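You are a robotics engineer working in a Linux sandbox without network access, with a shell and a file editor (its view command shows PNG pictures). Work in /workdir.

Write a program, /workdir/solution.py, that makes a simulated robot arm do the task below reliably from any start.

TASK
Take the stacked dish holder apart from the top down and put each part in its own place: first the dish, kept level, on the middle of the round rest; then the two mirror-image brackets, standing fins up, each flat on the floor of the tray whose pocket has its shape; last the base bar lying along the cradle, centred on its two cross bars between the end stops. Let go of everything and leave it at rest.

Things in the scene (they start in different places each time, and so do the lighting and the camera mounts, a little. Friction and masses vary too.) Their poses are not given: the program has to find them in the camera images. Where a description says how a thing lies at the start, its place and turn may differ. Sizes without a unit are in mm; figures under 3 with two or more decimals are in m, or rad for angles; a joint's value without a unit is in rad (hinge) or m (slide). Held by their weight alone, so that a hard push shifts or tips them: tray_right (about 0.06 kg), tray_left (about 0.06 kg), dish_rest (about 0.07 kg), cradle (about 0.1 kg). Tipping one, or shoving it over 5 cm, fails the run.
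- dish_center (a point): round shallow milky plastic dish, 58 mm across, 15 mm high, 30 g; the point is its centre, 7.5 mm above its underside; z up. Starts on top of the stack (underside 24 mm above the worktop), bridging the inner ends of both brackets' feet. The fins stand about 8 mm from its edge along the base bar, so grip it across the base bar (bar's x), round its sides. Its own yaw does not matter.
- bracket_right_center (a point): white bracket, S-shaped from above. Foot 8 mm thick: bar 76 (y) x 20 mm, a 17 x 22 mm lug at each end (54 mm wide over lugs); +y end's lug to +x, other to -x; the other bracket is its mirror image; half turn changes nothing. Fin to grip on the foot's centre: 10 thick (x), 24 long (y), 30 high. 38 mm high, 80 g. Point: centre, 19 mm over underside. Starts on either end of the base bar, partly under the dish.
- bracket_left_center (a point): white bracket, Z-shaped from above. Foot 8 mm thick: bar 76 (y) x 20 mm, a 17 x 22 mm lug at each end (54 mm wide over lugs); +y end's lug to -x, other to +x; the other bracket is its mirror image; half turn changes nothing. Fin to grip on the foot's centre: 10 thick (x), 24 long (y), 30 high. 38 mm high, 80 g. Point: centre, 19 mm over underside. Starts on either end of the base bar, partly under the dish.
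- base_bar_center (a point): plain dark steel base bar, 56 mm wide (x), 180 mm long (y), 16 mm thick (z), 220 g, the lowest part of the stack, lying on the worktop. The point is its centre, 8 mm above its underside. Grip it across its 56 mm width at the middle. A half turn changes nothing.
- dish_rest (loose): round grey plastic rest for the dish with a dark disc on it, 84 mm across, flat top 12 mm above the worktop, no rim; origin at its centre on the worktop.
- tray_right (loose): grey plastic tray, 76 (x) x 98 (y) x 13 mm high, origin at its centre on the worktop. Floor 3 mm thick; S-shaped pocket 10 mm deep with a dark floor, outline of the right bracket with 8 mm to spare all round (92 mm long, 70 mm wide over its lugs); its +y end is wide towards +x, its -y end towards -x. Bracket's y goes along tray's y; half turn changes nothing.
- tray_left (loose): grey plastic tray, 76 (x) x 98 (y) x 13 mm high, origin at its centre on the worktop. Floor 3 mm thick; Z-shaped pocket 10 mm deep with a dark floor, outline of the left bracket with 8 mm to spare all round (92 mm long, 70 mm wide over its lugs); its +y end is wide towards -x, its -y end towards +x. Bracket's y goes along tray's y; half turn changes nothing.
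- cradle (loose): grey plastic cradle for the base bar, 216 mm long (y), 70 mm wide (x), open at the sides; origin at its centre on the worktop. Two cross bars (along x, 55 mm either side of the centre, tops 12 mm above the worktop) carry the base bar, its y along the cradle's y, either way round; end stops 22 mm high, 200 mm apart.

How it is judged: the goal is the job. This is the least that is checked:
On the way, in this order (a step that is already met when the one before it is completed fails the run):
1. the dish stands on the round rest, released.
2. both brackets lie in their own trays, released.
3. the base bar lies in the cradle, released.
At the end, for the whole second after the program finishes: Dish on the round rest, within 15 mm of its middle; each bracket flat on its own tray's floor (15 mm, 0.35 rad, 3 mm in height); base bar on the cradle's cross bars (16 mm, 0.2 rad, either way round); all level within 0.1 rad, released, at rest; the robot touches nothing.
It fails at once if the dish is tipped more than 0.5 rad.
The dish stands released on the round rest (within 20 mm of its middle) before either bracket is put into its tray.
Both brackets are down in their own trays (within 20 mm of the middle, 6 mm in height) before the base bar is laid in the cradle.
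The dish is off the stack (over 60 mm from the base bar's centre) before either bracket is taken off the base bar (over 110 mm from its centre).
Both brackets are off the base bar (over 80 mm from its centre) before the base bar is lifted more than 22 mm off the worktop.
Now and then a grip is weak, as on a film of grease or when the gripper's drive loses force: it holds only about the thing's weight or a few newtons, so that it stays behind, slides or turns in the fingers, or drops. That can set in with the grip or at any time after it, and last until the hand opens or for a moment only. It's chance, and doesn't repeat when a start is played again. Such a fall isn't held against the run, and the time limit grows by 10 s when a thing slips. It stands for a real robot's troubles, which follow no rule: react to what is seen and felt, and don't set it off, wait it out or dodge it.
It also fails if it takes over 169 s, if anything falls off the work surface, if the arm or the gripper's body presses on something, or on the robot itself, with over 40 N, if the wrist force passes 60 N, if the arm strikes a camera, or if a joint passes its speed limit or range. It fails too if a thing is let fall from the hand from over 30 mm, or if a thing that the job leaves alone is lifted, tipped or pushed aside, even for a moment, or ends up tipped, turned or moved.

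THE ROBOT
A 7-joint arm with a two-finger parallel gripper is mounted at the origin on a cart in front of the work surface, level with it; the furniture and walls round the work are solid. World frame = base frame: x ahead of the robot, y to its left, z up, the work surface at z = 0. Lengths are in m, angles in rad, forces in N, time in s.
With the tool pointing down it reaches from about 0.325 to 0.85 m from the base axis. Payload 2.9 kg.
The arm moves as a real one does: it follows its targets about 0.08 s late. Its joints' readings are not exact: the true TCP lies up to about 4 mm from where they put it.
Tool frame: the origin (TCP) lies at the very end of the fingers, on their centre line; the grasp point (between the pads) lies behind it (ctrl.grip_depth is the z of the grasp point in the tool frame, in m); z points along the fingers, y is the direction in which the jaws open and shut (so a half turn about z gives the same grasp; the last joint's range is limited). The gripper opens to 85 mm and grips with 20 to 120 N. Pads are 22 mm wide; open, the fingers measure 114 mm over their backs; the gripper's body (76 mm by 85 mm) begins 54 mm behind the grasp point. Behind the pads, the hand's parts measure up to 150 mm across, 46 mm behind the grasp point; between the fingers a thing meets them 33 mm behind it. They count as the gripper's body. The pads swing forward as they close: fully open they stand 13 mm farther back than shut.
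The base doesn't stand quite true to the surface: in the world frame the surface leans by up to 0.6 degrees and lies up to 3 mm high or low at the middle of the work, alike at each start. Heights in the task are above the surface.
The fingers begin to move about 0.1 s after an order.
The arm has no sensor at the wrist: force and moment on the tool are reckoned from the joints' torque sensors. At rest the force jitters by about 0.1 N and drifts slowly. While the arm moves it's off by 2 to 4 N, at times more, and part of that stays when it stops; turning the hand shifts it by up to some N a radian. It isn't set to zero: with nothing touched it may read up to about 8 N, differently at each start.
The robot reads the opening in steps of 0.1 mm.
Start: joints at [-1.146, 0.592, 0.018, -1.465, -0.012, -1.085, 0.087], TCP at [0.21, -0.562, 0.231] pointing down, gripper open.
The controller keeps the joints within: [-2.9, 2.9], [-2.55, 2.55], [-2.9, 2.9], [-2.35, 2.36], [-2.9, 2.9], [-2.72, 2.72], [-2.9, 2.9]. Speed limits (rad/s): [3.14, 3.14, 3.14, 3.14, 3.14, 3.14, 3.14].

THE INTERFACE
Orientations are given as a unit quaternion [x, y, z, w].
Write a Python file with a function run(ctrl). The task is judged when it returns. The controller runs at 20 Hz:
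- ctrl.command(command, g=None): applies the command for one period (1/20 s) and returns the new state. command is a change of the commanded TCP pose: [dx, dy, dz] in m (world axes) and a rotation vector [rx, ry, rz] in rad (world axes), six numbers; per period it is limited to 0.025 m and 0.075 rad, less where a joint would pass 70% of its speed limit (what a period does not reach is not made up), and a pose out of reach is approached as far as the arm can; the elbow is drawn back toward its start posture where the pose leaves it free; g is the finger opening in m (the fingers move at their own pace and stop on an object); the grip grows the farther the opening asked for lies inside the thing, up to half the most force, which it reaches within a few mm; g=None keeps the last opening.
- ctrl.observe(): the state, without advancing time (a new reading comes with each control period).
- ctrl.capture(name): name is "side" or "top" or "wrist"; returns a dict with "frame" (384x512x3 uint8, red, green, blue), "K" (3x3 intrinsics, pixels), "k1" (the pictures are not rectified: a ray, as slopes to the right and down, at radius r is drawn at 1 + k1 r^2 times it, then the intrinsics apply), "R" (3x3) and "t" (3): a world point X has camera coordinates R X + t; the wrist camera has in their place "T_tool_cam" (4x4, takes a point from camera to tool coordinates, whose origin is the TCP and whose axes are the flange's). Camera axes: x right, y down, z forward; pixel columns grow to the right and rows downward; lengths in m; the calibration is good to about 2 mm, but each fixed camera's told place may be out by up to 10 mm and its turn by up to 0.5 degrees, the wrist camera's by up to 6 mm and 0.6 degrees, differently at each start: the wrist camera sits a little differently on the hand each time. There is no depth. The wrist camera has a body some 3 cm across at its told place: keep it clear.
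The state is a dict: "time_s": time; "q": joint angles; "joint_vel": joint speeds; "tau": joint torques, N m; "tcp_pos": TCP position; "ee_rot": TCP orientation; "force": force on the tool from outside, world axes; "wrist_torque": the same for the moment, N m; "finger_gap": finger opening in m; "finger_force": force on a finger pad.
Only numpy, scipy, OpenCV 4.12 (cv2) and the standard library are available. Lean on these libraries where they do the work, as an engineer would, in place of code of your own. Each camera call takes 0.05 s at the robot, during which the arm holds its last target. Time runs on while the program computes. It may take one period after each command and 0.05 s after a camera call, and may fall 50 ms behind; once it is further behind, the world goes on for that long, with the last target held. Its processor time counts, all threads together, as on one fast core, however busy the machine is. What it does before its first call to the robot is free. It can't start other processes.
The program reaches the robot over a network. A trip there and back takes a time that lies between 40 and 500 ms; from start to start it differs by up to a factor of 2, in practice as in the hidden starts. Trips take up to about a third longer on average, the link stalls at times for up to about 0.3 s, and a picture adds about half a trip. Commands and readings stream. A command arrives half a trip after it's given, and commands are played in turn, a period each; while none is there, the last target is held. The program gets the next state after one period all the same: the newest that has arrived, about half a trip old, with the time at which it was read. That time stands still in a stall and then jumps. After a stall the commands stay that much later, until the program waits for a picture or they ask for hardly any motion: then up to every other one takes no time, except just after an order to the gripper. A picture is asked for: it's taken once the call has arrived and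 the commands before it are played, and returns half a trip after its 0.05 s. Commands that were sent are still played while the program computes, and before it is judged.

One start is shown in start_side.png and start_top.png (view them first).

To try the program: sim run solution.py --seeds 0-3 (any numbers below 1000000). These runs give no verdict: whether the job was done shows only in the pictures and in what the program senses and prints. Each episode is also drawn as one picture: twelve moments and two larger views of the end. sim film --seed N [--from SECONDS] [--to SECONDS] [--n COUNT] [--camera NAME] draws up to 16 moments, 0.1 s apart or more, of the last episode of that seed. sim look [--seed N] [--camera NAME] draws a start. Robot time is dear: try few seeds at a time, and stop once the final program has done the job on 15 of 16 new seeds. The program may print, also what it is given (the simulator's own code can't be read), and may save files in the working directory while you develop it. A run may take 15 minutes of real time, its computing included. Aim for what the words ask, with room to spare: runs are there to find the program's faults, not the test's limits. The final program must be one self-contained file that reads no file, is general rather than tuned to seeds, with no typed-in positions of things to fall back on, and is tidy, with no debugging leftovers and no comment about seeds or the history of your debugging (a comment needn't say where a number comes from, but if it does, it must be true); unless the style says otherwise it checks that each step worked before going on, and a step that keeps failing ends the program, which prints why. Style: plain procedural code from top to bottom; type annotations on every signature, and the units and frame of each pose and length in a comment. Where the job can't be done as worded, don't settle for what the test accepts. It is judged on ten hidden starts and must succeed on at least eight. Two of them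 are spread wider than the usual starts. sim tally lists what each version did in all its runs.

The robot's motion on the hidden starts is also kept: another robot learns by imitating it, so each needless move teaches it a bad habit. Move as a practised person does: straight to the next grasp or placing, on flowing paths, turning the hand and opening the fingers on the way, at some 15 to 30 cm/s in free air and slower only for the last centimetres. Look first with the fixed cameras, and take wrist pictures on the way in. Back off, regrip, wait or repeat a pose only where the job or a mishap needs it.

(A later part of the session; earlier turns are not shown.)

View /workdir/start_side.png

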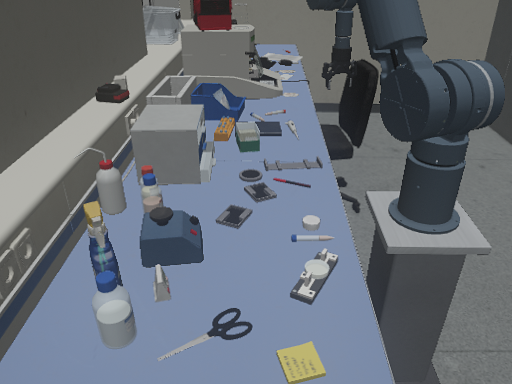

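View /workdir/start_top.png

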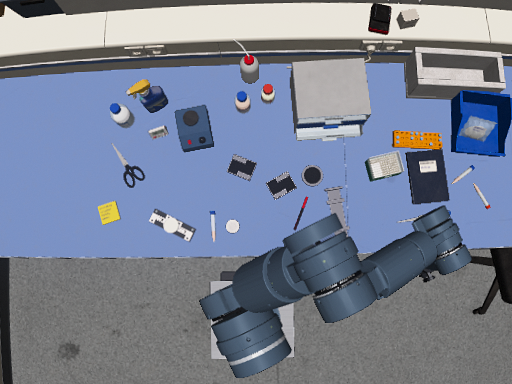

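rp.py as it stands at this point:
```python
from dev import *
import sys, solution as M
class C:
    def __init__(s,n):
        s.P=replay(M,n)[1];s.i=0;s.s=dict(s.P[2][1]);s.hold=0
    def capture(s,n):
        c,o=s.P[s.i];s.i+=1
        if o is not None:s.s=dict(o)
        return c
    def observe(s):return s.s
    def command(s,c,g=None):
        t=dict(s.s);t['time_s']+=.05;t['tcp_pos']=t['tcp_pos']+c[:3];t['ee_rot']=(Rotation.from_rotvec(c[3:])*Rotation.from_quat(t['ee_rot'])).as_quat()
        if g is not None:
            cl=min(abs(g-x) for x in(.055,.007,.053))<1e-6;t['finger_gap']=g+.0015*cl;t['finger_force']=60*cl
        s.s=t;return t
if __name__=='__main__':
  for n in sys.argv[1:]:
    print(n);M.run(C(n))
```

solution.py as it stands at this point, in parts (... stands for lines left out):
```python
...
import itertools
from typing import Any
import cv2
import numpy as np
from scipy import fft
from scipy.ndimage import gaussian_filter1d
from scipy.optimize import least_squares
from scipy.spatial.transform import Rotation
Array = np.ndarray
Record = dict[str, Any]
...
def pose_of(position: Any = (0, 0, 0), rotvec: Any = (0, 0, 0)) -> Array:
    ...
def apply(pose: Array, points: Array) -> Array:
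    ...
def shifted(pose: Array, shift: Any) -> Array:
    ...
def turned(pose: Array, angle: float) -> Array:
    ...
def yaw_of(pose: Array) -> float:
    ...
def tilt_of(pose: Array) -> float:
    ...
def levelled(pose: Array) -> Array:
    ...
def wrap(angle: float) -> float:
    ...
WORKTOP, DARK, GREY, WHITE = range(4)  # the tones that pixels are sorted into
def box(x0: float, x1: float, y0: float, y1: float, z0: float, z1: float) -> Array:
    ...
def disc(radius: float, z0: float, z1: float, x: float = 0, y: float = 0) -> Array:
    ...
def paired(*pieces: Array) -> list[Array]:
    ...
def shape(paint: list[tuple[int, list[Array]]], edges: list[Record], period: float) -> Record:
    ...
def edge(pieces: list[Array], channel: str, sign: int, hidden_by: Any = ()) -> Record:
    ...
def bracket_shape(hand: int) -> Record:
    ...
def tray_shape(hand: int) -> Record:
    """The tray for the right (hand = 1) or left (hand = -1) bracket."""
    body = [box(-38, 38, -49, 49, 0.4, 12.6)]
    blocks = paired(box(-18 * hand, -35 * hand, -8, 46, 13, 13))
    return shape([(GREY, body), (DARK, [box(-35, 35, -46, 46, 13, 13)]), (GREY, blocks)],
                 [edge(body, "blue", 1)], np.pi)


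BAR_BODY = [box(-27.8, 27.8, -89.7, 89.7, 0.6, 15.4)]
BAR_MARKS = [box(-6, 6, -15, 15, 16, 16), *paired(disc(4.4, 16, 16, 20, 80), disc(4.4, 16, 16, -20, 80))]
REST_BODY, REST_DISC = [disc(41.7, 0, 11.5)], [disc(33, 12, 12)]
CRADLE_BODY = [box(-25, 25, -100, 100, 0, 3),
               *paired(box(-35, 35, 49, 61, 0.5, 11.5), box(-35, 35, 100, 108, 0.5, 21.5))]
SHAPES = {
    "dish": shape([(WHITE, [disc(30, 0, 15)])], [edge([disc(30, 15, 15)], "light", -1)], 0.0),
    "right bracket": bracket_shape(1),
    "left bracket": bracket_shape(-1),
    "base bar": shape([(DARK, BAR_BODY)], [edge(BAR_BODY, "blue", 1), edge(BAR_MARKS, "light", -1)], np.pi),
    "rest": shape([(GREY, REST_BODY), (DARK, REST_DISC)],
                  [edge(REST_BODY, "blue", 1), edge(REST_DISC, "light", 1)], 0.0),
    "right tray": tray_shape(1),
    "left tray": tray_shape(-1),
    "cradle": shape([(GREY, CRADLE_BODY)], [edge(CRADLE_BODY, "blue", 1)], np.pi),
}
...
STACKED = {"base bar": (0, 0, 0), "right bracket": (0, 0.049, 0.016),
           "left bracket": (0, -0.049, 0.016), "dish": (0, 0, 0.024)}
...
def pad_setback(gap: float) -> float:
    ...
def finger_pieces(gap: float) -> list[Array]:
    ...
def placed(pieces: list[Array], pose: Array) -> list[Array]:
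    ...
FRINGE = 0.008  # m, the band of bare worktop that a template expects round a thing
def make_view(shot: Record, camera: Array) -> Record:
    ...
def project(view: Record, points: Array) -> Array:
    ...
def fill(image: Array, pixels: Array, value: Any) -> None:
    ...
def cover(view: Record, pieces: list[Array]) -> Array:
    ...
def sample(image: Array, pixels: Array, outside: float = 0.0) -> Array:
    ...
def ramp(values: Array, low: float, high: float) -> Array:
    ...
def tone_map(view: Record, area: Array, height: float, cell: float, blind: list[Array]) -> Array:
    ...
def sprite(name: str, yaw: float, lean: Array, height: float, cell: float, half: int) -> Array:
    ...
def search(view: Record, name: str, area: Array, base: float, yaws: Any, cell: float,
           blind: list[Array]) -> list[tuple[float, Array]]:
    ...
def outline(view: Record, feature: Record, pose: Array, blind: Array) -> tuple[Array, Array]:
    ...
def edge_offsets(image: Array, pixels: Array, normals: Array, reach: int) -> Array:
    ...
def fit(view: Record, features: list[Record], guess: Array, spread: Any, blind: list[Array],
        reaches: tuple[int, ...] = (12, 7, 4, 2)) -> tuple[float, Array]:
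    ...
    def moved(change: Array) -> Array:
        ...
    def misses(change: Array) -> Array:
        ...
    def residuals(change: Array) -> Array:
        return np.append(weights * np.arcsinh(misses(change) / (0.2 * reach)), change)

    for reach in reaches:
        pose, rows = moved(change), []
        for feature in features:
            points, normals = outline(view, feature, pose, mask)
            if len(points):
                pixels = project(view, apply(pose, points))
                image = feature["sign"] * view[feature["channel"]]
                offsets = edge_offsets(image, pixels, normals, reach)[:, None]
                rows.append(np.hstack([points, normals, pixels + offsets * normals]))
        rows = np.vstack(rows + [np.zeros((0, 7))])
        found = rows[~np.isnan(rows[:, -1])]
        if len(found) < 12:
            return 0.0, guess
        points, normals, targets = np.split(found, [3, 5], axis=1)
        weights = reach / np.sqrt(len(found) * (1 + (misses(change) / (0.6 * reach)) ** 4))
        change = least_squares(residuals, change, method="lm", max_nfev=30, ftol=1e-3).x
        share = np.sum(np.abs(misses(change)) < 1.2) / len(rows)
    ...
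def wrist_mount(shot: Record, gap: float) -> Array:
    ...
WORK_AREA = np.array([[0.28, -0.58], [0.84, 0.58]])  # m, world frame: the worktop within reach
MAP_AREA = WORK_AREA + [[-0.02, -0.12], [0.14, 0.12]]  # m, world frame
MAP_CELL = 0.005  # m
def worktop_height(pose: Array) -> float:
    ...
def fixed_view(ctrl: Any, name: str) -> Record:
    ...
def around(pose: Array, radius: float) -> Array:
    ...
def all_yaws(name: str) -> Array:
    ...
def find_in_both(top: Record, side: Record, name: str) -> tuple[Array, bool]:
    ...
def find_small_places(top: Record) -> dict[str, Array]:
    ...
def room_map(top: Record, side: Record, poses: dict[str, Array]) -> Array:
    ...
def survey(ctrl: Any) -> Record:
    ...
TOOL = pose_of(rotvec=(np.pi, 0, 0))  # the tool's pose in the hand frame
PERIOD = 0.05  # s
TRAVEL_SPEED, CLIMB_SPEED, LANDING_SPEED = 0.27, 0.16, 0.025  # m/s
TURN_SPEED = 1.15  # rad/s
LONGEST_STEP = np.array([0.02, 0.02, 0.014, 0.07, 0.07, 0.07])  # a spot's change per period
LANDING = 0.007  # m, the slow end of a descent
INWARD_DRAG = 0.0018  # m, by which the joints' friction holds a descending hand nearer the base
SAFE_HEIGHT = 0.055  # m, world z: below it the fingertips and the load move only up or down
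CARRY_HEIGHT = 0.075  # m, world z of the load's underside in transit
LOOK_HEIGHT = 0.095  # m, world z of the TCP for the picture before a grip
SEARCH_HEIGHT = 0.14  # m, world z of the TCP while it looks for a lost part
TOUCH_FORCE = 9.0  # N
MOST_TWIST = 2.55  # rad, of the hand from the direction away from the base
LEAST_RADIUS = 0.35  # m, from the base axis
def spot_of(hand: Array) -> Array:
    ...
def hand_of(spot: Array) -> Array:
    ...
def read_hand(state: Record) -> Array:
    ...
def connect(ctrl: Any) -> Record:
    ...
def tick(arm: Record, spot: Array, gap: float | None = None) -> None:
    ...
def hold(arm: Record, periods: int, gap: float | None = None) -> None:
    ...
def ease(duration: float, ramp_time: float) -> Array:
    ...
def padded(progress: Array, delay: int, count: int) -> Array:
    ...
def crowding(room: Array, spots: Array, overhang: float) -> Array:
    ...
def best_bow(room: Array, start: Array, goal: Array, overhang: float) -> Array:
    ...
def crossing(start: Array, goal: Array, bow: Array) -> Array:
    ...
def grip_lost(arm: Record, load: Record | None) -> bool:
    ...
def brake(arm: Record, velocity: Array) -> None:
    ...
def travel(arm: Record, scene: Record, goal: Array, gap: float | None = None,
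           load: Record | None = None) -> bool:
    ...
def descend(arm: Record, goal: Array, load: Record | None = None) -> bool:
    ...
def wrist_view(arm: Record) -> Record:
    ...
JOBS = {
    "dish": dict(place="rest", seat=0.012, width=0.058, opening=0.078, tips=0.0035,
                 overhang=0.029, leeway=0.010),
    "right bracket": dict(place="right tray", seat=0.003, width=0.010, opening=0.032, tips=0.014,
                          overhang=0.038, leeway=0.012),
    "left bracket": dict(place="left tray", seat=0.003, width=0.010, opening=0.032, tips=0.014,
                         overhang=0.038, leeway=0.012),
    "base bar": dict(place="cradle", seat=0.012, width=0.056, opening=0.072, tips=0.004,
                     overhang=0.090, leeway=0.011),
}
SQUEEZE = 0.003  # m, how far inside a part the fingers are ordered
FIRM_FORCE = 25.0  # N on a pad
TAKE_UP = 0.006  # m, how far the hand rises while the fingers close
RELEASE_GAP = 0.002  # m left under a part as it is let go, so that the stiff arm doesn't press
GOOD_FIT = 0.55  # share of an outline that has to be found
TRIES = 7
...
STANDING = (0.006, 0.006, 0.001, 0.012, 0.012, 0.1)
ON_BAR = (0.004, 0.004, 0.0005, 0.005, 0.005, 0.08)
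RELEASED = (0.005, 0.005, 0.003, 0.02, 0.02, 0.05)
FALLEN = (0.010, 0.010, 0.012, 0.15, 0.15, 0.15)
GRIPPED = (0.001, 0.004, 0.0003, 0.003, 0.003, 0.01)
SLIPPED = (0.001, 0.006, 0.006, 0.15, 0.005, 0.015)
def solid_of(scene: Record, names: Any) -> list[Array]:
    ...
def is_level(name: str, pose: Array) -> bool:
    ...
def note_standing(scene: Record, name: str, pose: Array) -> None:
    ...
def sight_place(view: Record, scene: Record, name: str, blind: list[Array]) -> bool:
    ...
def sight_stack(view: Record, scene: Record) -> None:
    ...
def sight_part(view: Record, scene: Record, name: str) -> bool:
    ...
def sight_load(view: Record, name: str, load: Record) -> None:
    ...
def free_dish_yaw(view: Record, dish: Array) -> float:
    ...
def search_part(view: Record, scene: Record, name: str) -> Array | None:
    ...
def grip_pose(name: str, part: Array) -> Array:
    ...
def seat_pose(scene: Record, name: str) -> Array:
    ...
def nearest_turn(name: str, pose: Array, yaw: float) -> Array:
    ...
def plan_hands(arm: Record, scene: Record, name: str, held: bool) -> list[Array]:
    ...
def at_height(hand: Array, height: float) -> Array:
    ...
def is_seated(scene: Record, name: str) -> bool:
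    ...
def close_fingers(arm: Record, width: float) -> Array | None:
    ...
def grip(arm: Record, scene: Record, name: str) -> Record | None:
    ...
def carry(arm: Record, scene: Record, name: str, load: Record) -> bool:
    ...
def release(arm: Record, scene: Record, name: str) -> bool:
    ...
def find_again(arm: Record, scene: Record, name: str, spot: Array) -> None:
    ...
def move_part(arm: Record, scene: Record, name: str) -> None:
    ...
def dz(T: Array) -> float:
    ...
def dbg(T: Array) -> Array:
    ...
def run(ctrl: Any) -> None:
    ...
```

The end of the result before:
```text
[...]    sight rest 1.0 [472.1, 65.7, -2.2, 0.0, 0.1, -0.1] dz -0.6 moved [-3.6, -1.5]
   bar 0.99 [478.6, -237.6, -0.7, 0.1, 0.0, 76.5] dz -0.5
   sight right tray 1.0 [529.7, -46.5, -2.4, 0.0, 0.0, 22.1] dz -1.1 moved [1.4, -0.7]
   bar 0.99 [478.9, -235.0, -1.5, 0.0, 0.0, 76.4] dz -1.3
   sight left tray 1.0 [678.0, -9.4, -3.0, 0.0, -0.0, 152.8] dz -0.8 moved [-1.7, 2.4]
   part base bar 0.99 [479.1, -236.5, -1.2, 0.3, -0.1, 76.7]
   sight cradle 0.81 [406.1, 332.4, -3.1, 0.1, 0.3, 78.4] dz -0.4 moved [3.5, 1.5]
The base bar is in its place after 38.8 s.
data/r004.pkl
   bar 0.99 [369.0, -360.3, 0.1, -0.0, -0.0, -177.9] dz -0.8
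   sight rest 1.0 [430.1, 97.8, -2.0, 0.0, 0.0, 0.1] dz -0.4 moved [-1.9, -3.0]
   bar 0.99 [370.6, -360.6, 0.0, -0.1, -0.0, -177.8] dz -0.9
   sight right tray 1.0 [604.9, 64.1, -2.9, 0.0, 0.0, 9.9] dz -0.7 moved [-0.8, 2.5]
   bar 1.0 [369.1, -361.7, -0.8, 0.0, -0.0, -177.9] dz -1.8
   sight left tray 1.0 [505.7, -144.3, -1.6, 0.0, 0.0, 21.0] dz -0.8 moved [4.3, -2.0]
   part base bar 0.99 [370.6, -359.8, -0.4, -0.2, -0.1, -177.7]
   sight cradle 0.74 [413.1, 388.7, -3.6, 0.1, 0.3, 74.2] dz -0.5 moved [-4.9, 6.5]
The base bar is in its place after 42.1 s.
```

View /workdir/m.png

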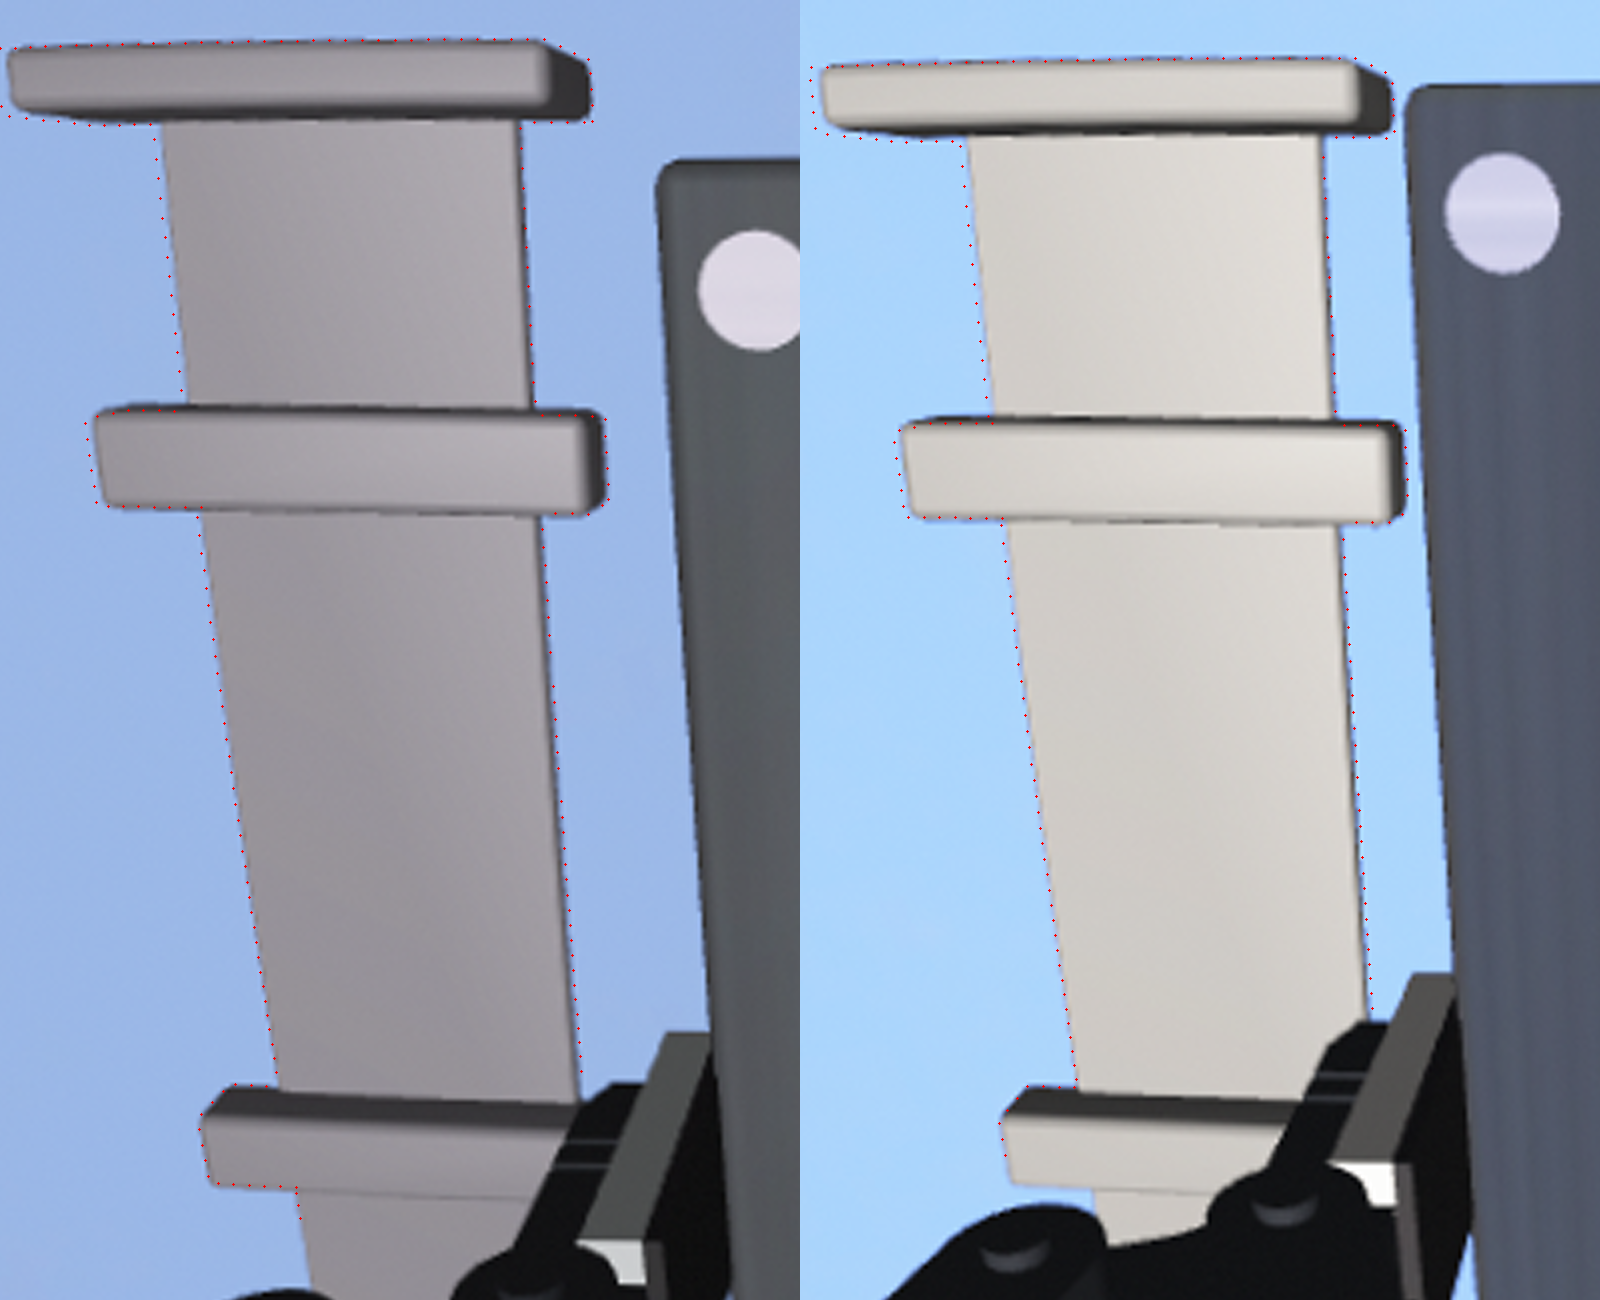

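```bash
cd /workdir; python3 - <<'E'
exec(open('ed.py').read())
cut("CRADLE_BODY =","SHAPES =",'''CRADLE_BODY = [box(-24.5, 24.5, -100, 100, 0.3, 2.7),
               *paired(box(-34.4, 34.4, 49.2, 60.8, 0.8, 11.2), box(-34.4, 34.4, 100.3, 107.7, 0.8, 21.2))]
''')
rep("< 1.2) / len(rows)","< 1.4) / len(rows)")
rep("body = [box(-38, 38, -49, 49, 0.4, 12.6)]","body = [box(-37.8, 37.8, -48.8, 48.8, 0.5, 12.5)]")
save()
E
python3 rp.py data/r001.pkl data/r003.pkl data/r004.pkl | grep -E "sight|Stop"; cat solution.py wrap.txt > devrun.py; sim run devrun.py --seeds 6-9 | grep -v "^       \(bar\|ends\)"
```

```text
   sight rest 1.0 [524.2, 181.6, -3.1, -0.1, 0.1, -0.3] dz -0.6 moved [4.0, 2.2]
   sight right tray 1.0 [530.0, -157.1, -1.4, -0.0, 0.0, -0.2] dz -0.6 moved [1.8, -2.8]
   sight left tray 1.0 [426.6, 35.2, -1.1, 0.0, -0.0, 171.5] dz 0.2 moved [-0.5, -0.5]
   sight cradle 0.93 [434.5, -316.7, -0.5, 0.2, -0.3, 79.2] dz -0.9 moved [-2.6, 5.1]
   sight rest 1.0 [472.1, 65.7, -2.2, 0.0, 0.1, -0.1] dz -0.6 moved [-3.6, -1.5]
   sight right tray 1.0 [529.9, -46.6, -2.2, 0.0, 0.0, 22.2] dz -0.8 moved [1.5, -0.9]
   sight left tray 1.0 [678.2, -9.1, -2.4, 0.0, -0.0, 152.8] dz -0.2 moved [-1.5, 2.0]
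   sight cradle 0.93 [406.3, 332.2, -2.5, 0.2, -0.0, 78.2] dz 0.2 moved [3.1, 1.5]
   sight rest 1.0 [430.1, 97.8, -2.0, 0.0, 0.0, 0.1] dz -0.4 moved [-1.9, -3.0]
   sight right tray 1.0 [605.0, 63.8, -2.4, 0.0, 0.0, 9.9] dz -0.1 moved [-0.8, 2.2]
   sight left tray 1.0 [505.8, -144.6, -0.9, 0.0, -0.0, 21.0] dz -0.2 moved [4.3, -2.0]
   sight cradle 0.94 [413.4, 388.6, -3.1, 0.1, 0.0, 73.8] dz -0.1 moved [-4.4, 5.5]
seed 6: ran (48.47 s, 1.11 s of it while the program computed)
  peaks (forces smoothed over 0.04 s; joint_speed as a share of its limit): {'wrist_N': 22.65, 'joint_speed': 0.35}
  printed:
    data/r007.pkl
       part dish 0.95 [394.1, 372.2, 21.3, -0.3, 0.0, -108.0]
       grip [-0.9 -0.2  0.1] [0.8 0.  1.2] 0.0564 64
       load 1.0 [0.6, 0.1, 1.3, -0.1, 0.0, -90.0]
         loose 1.0 [0.3, 0.1, 1.0, -0.6, 0.0, -90.0]
       sight rest 1.0 [545.8, -122.7, -1.6, 0.0, 0.1, 0.4] dz -0.5 moved [0.5, 4.6]
       after 1.0 0.078 [-2.5 -0.2 -0.1]
       seated? [0.6, -0.3, 0.3, -0.4, 0.1, 0.0]
    The dish is in its place after 13.6 s.
       part right bracket 0.93 [443.3, 360.7, 12.8, -0.4, 0.0, -109.1]
       grip [0.6 1.2 0.6] [ -0.2  -0.  -14.6] 0.0088 59
       load 0.78 [2.3, 0.4, -14.6, -0.0, 0.0, -89.9]
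         loose 0.95 [0.4, 0.4, -19.4, -1.5, -0.0, -90.0]
       sight right tray 1.0 [474.5, 104.7, -2.1, -0.0, 0.0, 15.2] dz -0.3 moved [0.4, -0.7]
       after 0.84 0.03195 [-2.  -0.6 -0.9]
       seated? [0.1, 0.3, 0.7, 0.5, -0.0, 0.2]
    The right bracket is in its place after 23.6 s.
       part left bracket 0.91 [349.6, 386.6, 13.3, -0.4, 0.1, -109.6]
       grip [-0.5  0.2  0.5] [  0.5   0.  -14.5] 0.0088 59
       load 0.9 [0.4, 0.0, -14.5, -0.0, 0.0, -89.8]
         loose 0.91 [-0.1, 0.1, -13.6, -2.5, 0.0, -89.8]
       sight left tray 1.0 [678.6, -91.3, -2.5, 0.0, -0.0, 159.4] dz -0.8 moved [-0.1, -0.0]
       after 0.84 0.03195 [-0.8 -0.3  0.4]
       seated? [0.1, 0.2, 1.5, 0.4, 0.2, -0.3]
    The left bracket is in its place after 33.8 s.
       part base bar 0.99 [396.4, 372.2, -4.8, -0.5, 0.0, -107.7]
       grip [0.  0.5 1. ] [ 0.1 -0.  -0.6] 0.0544 71
       load 0.88 [-0.3, 0.1, -0.6, -0.0, -0.0, -89.9]
         loose 0.94 [-0.7, 0.2, 1.2, -1.6, 0.0, -89.9]
       sight cradle 0.94 [477.0, -323.7, -0.4, 0.2, -0.2, 84.4] dz -0.6 moved [1.3, 3.7]
       after 0.73 0.072 [-1.3 -0.3  0.6]
       seated? [1.6, -0.3, -0.7, -0.5, 0.2, -0.1]
    The base bar is in its place after 45.8 s.
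seed 7: ran (40.56 s, 0.82 s of it while the program computed)
  peaks (forces smoothed over 0.04 s; joint_speed as a share of its limit): {'wrist_N': 25.74, 'joint_speed': 0.39}
  printed:
    data/r008.pkl
       part dish 0.89 [482.9, -236.1, 23.0, -0.1, -0.0, -59.1]
       grip [-0.5 -1.  -0.4] [-0.9 -0.   1.7] 0.0567 64
       load 1.0 [-0.5, 0.1, 1.8, -0.0, -0.0, -90.0]
         loose 1.0 [-0.5, 0.1, 1.9, -0.1, -0.0, -90.0]
       sight rest 1.0 [476.1, -106.0, -1.0, 0.0, -0.0, 0.2] dz -0.2 moved [-0.4, 1.3]
       after 1.0 0.078 [-1.5  0.4 -0.3]
       seated? [-0.4, -0.2, 0.2, 0.0, -0.3, -0.0]
    The dish is in its place after 9.6 s.
       part right bracket 0.96 [523.4, -209.4, 15.0, -0.0, 0.0, -59.6]
       grip [ 0.4 -1.1  0.1] [ -0.2  -0.  -14.1] 0.0088 59
       load 0.91 [0.5, 0.3, -14.1, -0.0, -0.0, -90.0]
         loose 0.9 [0.4, 0.2, -12.1, -2.5, 0.0, -89.7]
       sight right tray 1.0 [603.2, 74.4, -2.1, -0.0, -0.0, 153.8] dz 0.1 moved [-1.0, 3.7]
       after 0.89 0.03195 [-3.1 -1.  -0.1]
       seated? [0.0, 2.9, 1.5, 0.3, -0.3, 0.4]
    The right bracket is in its place after 18.1 s.
       part left bracket 0.97 [438.5, -260.5, 15.2, 0.1, 0.0, -57.8]
       grip [ 0.3 -1.3  0.3] [ -0.4  -0.  -14.3] 0.0088 59
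       load 0.85 [0.1, -0.0, -14.2, 0.0, 0.0, -89.8]
         loose 0.89 [0.0, -0.1, -11.9, -2.7, 0.0, -89.8]
       sight left tray 1.0 [613.8, -103.3, -1.4, 0.1, 0.0, 7.3] dz -0.0 moved [-1.6, -1.4]
       after 0.88 0.03195 [-0.8 -0.3  0.4]
       seated? [-0.0, 1.2, 1.5, 0.1, -0.2, -0.2]
    The left bracket is in its place after 27.1 s.
       part base bar 0.99 [482.7, -234.8, -0.6, -0.2, 0.1, -59.0]
       grip [ 1.2 -1.3  0.9] [-0.3  0.  -0.5] 0.0543 64
       load 0.93 [-2.2, 0.1, -0.6, -0.0, -0.0, -89.9]
         loose 0.93 [-2.6, 0.0, 0.1, -1.6, -0.0, -89.8]
       sight cradle 0.92 [436.2, 293.0, -2.6, 0.2, 0.0, 101.0] dz 0.1 moved [2.4, 0.2]
       after 0.75 0.072 [-1.4 -0.5 -0.2]
       seated? [-0.5, -0.3, -0.7, -0.8, -0.1, -0.3]
    The base bar is in its place after 37.9 s.
seed 8: ran (46.68 s, 0.61 s of it while the program computed)
  peaks (forces smoothed over 0.04 s; joint_speed as a share of its limit): {'wrist_N': 14.73, 'joint_speed': 0.46}
  printed:
    data/r005.pkl
       part dish 0.9 [446.0, 400.4, 20.7, 0.1, 0.1, 36.1]
       grip [1.3 1.4 1.5] [ 0.4 -0.  -0.2] 0.057 65
       load 1.0 [1.4, -0.2, -0.1, -0.0, -0.0, -90.0]
         loose 1.0 [1.2, -0.2, -0.2, -0.4, -0.1, -90.0]
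       sight rest 1.0 [570.8, 14.8, -2.3, 0.0, 0.1, -0.3] dz -0.5 moved [2.1, 4.4]
       after 1.0 0.078 [-1.4 -0.4  0.5]
       seated? [-0.1, 0.5, 0.5, -0.3, -0.5, 0.0]
    The dish is in its place after 12.5 s.
       part right bracket 0.92 [416.5, 438.6, 12.3, 0.1, 0.1, 35.0]
       grip [0.1 0.9 0.4] [  0.7  -0.  -14.4] 0.0088 59
       load 0.87 [1.6, -0.1, -14.3, -0.0, -0.0, -90.1]
         loose 0.9 [1.4, -0.1, -13.4, -1.7, -0.0, -90.1]
       sight right tray 1.0 [484.1, -74.3, -2.0, 0.1, 0.0, 152.1] dz -1.0 moved [1.7, 2.3]
       after 0.9 0.03195 [ 0.2 -0.3  0.4]
       seated? [1.0, 0.4, 1.6, 0.1, -0.1, 0.1]
    The right bracket is in its place after 22.6 s.
       part left bracket 0.95 [476.6, 358.9, 12.5, 0.0, 0.1, 34.9]
       grip [0.6 1.2 1.1] [ -0.6   0.  -15.1] 0.0088 59
       load 0.94 [0.4, -0.4, -15.0, -0.0, 0.0, -90.0]
         loose 0.89 [0.3, -0.3, -13.4, -1.8, -0.0, -90.3]
       sight left tray 1.0 [686.3, -98.6, -2.0, 0.0, 0.0, 6.3] dz -0.3 moved [2.1, -0.7]
       after 0.92 0.03195 [-1.3  0.7 -0. ]
       seated? [-0.4, -1.4, 0.9, 0.4, 0.1, -0.9]
    The left bracket is in its place after 32.6 s.
       part base bar 1.0 [447.6, 399.7, -3.3, 0.0, 0.2, 36.0]
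       grip [-1.1 -0.5 -0.1] [-0.2 -0.   0.5] 0.0544 64
       load 0.98 [-0.4, -0.2, 0.4, -0.0, -0.0, -90.0]
         loose 0.93 [-0.6, -0.2, 0.1, -0.9, 0.0, -90.0]
       sight cradle 0.91 [482.3, -301.1, -0.7, 0.2, -0.2, 85.5] dz -0.8 moved [3.3, 3.3]
       after 0.74 0.072 [-2.7  0.1 -2.1]
       seated? [1.1, -0.6, -1.6, -0.6, -0.1, -0.1]
    The base bar is in its place after 44.1 s.
seed 9: ran (43.63 s, 0.5 s of it while the program computed)
  peaks (forces smoothed over 0.04 s; joint_speed as a share of its limit): {'wrist_N': 15.11, 'joint_speed': 0.3}
  printed:
    data/r006.pkl
       part dish 0.93 [537.3, -333.8, 23.2, -0.2, -0.0, 167.3]
       grip [ 0.8 -1.4  1.3] [1.2 0.  0. ] 0.0565 63
       load 1.0 [-0.7, -0.0, 0.1, -0.0, 0.0, -90.0]
         loose 1.0 [-0.3, -0.0, 0.7, 0.5, 0.0, -90.0]
       sight rest 1.0 [474.4, 15.1, -1.7, -0.0, 0.0, -0.3] dz -0.3 moved [-2.4, -4.9]
       after 1.0 0.078 [-3.6 -2.5 -0.4]
       seated? [-1.2, -0.0, 0.2, 0.2, 0.3, -0.0]
    The dish is in its place after 11.2 s.
       part right bracket 0.97 [526.3, -381.0, 15.1, -0.3, -0.0, 165.7]
       grip [ 0.1 -2.3  0.7] [  2.3   0.  -14.7] 0.0088 59
       load 0.92 [1.5, 0.0, -14.6, 0.0, -0.0, -90.1]
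         loose 0.9 [1.5, 0.1, -13.4, -0.9, 0.0, -89.9]
       sight right tray 1.0 [605.8, -101.2, -0.7, 0.0, -0.0, 21.6] dz 0.7 moved [3.1, -1.5]
       after 0.88 0.03195 [-3.4 -0.2 -0.6]
       seated? [-1.0, 0.4, -0.3, 0.2, -0.2, 0.3]
    The right bracket is in its place after 20.5 s.
       part left bracket 0.96 [547.5, -282.9, 15.1, -0.7, -0.1, 166.9]
       grip [-0.  -1.1 -0.2] [  1.1   0.  -13.8] 0.0088 59
       load 1.0 [-0.9, -0.1, -13.8, -0.0, 0.0, -89.9]
         loose 0.94 [-1.0, -0.1, -12.5, -1.5, -0.0, -90.0]
       sight left tray 1.0 [677.7, 15.5, -2.0, 0.1, 0.0, 24.3] dz 0.3 moved [-2.2, 5.8]
       after 0.92 0.03195 [-2.7 -0.6 -0.1]
       seated? [-0.9, -0.3, 1.2, 0.5, 0.4, -0.2]
    The left bracket is in its place after 29.4 s.
       part base bar 1.0 [536.6, -332.2, -1.2, -0.6, -0.1, 167.6]
       grip [ 0.  -1.3  0.2] [1.2 0.  0.2] 0.0544 64
       load 0.89 [-0.6, -0.1, 0.2, -0.0, 0.0, -90.1]
         loose 0.89 [-0.7, -0.1, 0.4, -0.3, 0.0, -90.1]
       sight cradle 0.96 [399.4, 369.2, -3.1, 0.2, 0.1, 104.3] dz -0.3 moved [-11.2, 11.8]
       after 0.75 0.072 [-1.9 -1.4 -1.5]
       seated? [-0.5, -0.4, -1.4, -0.5, 0.0, -0.3]
    The base bar is in its place after 40.9 s.
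seed 6 drawn, picture: /workdir/pics/film_13_6.png
seed 7 drawn, picture: /workdir/pics/film_13_7.png
seed 8 drawn, picture: /workdir/pics/film_13_8.png
seed 9 drawn, picture: /workdir/pics/film_13_9.png
4 run
```

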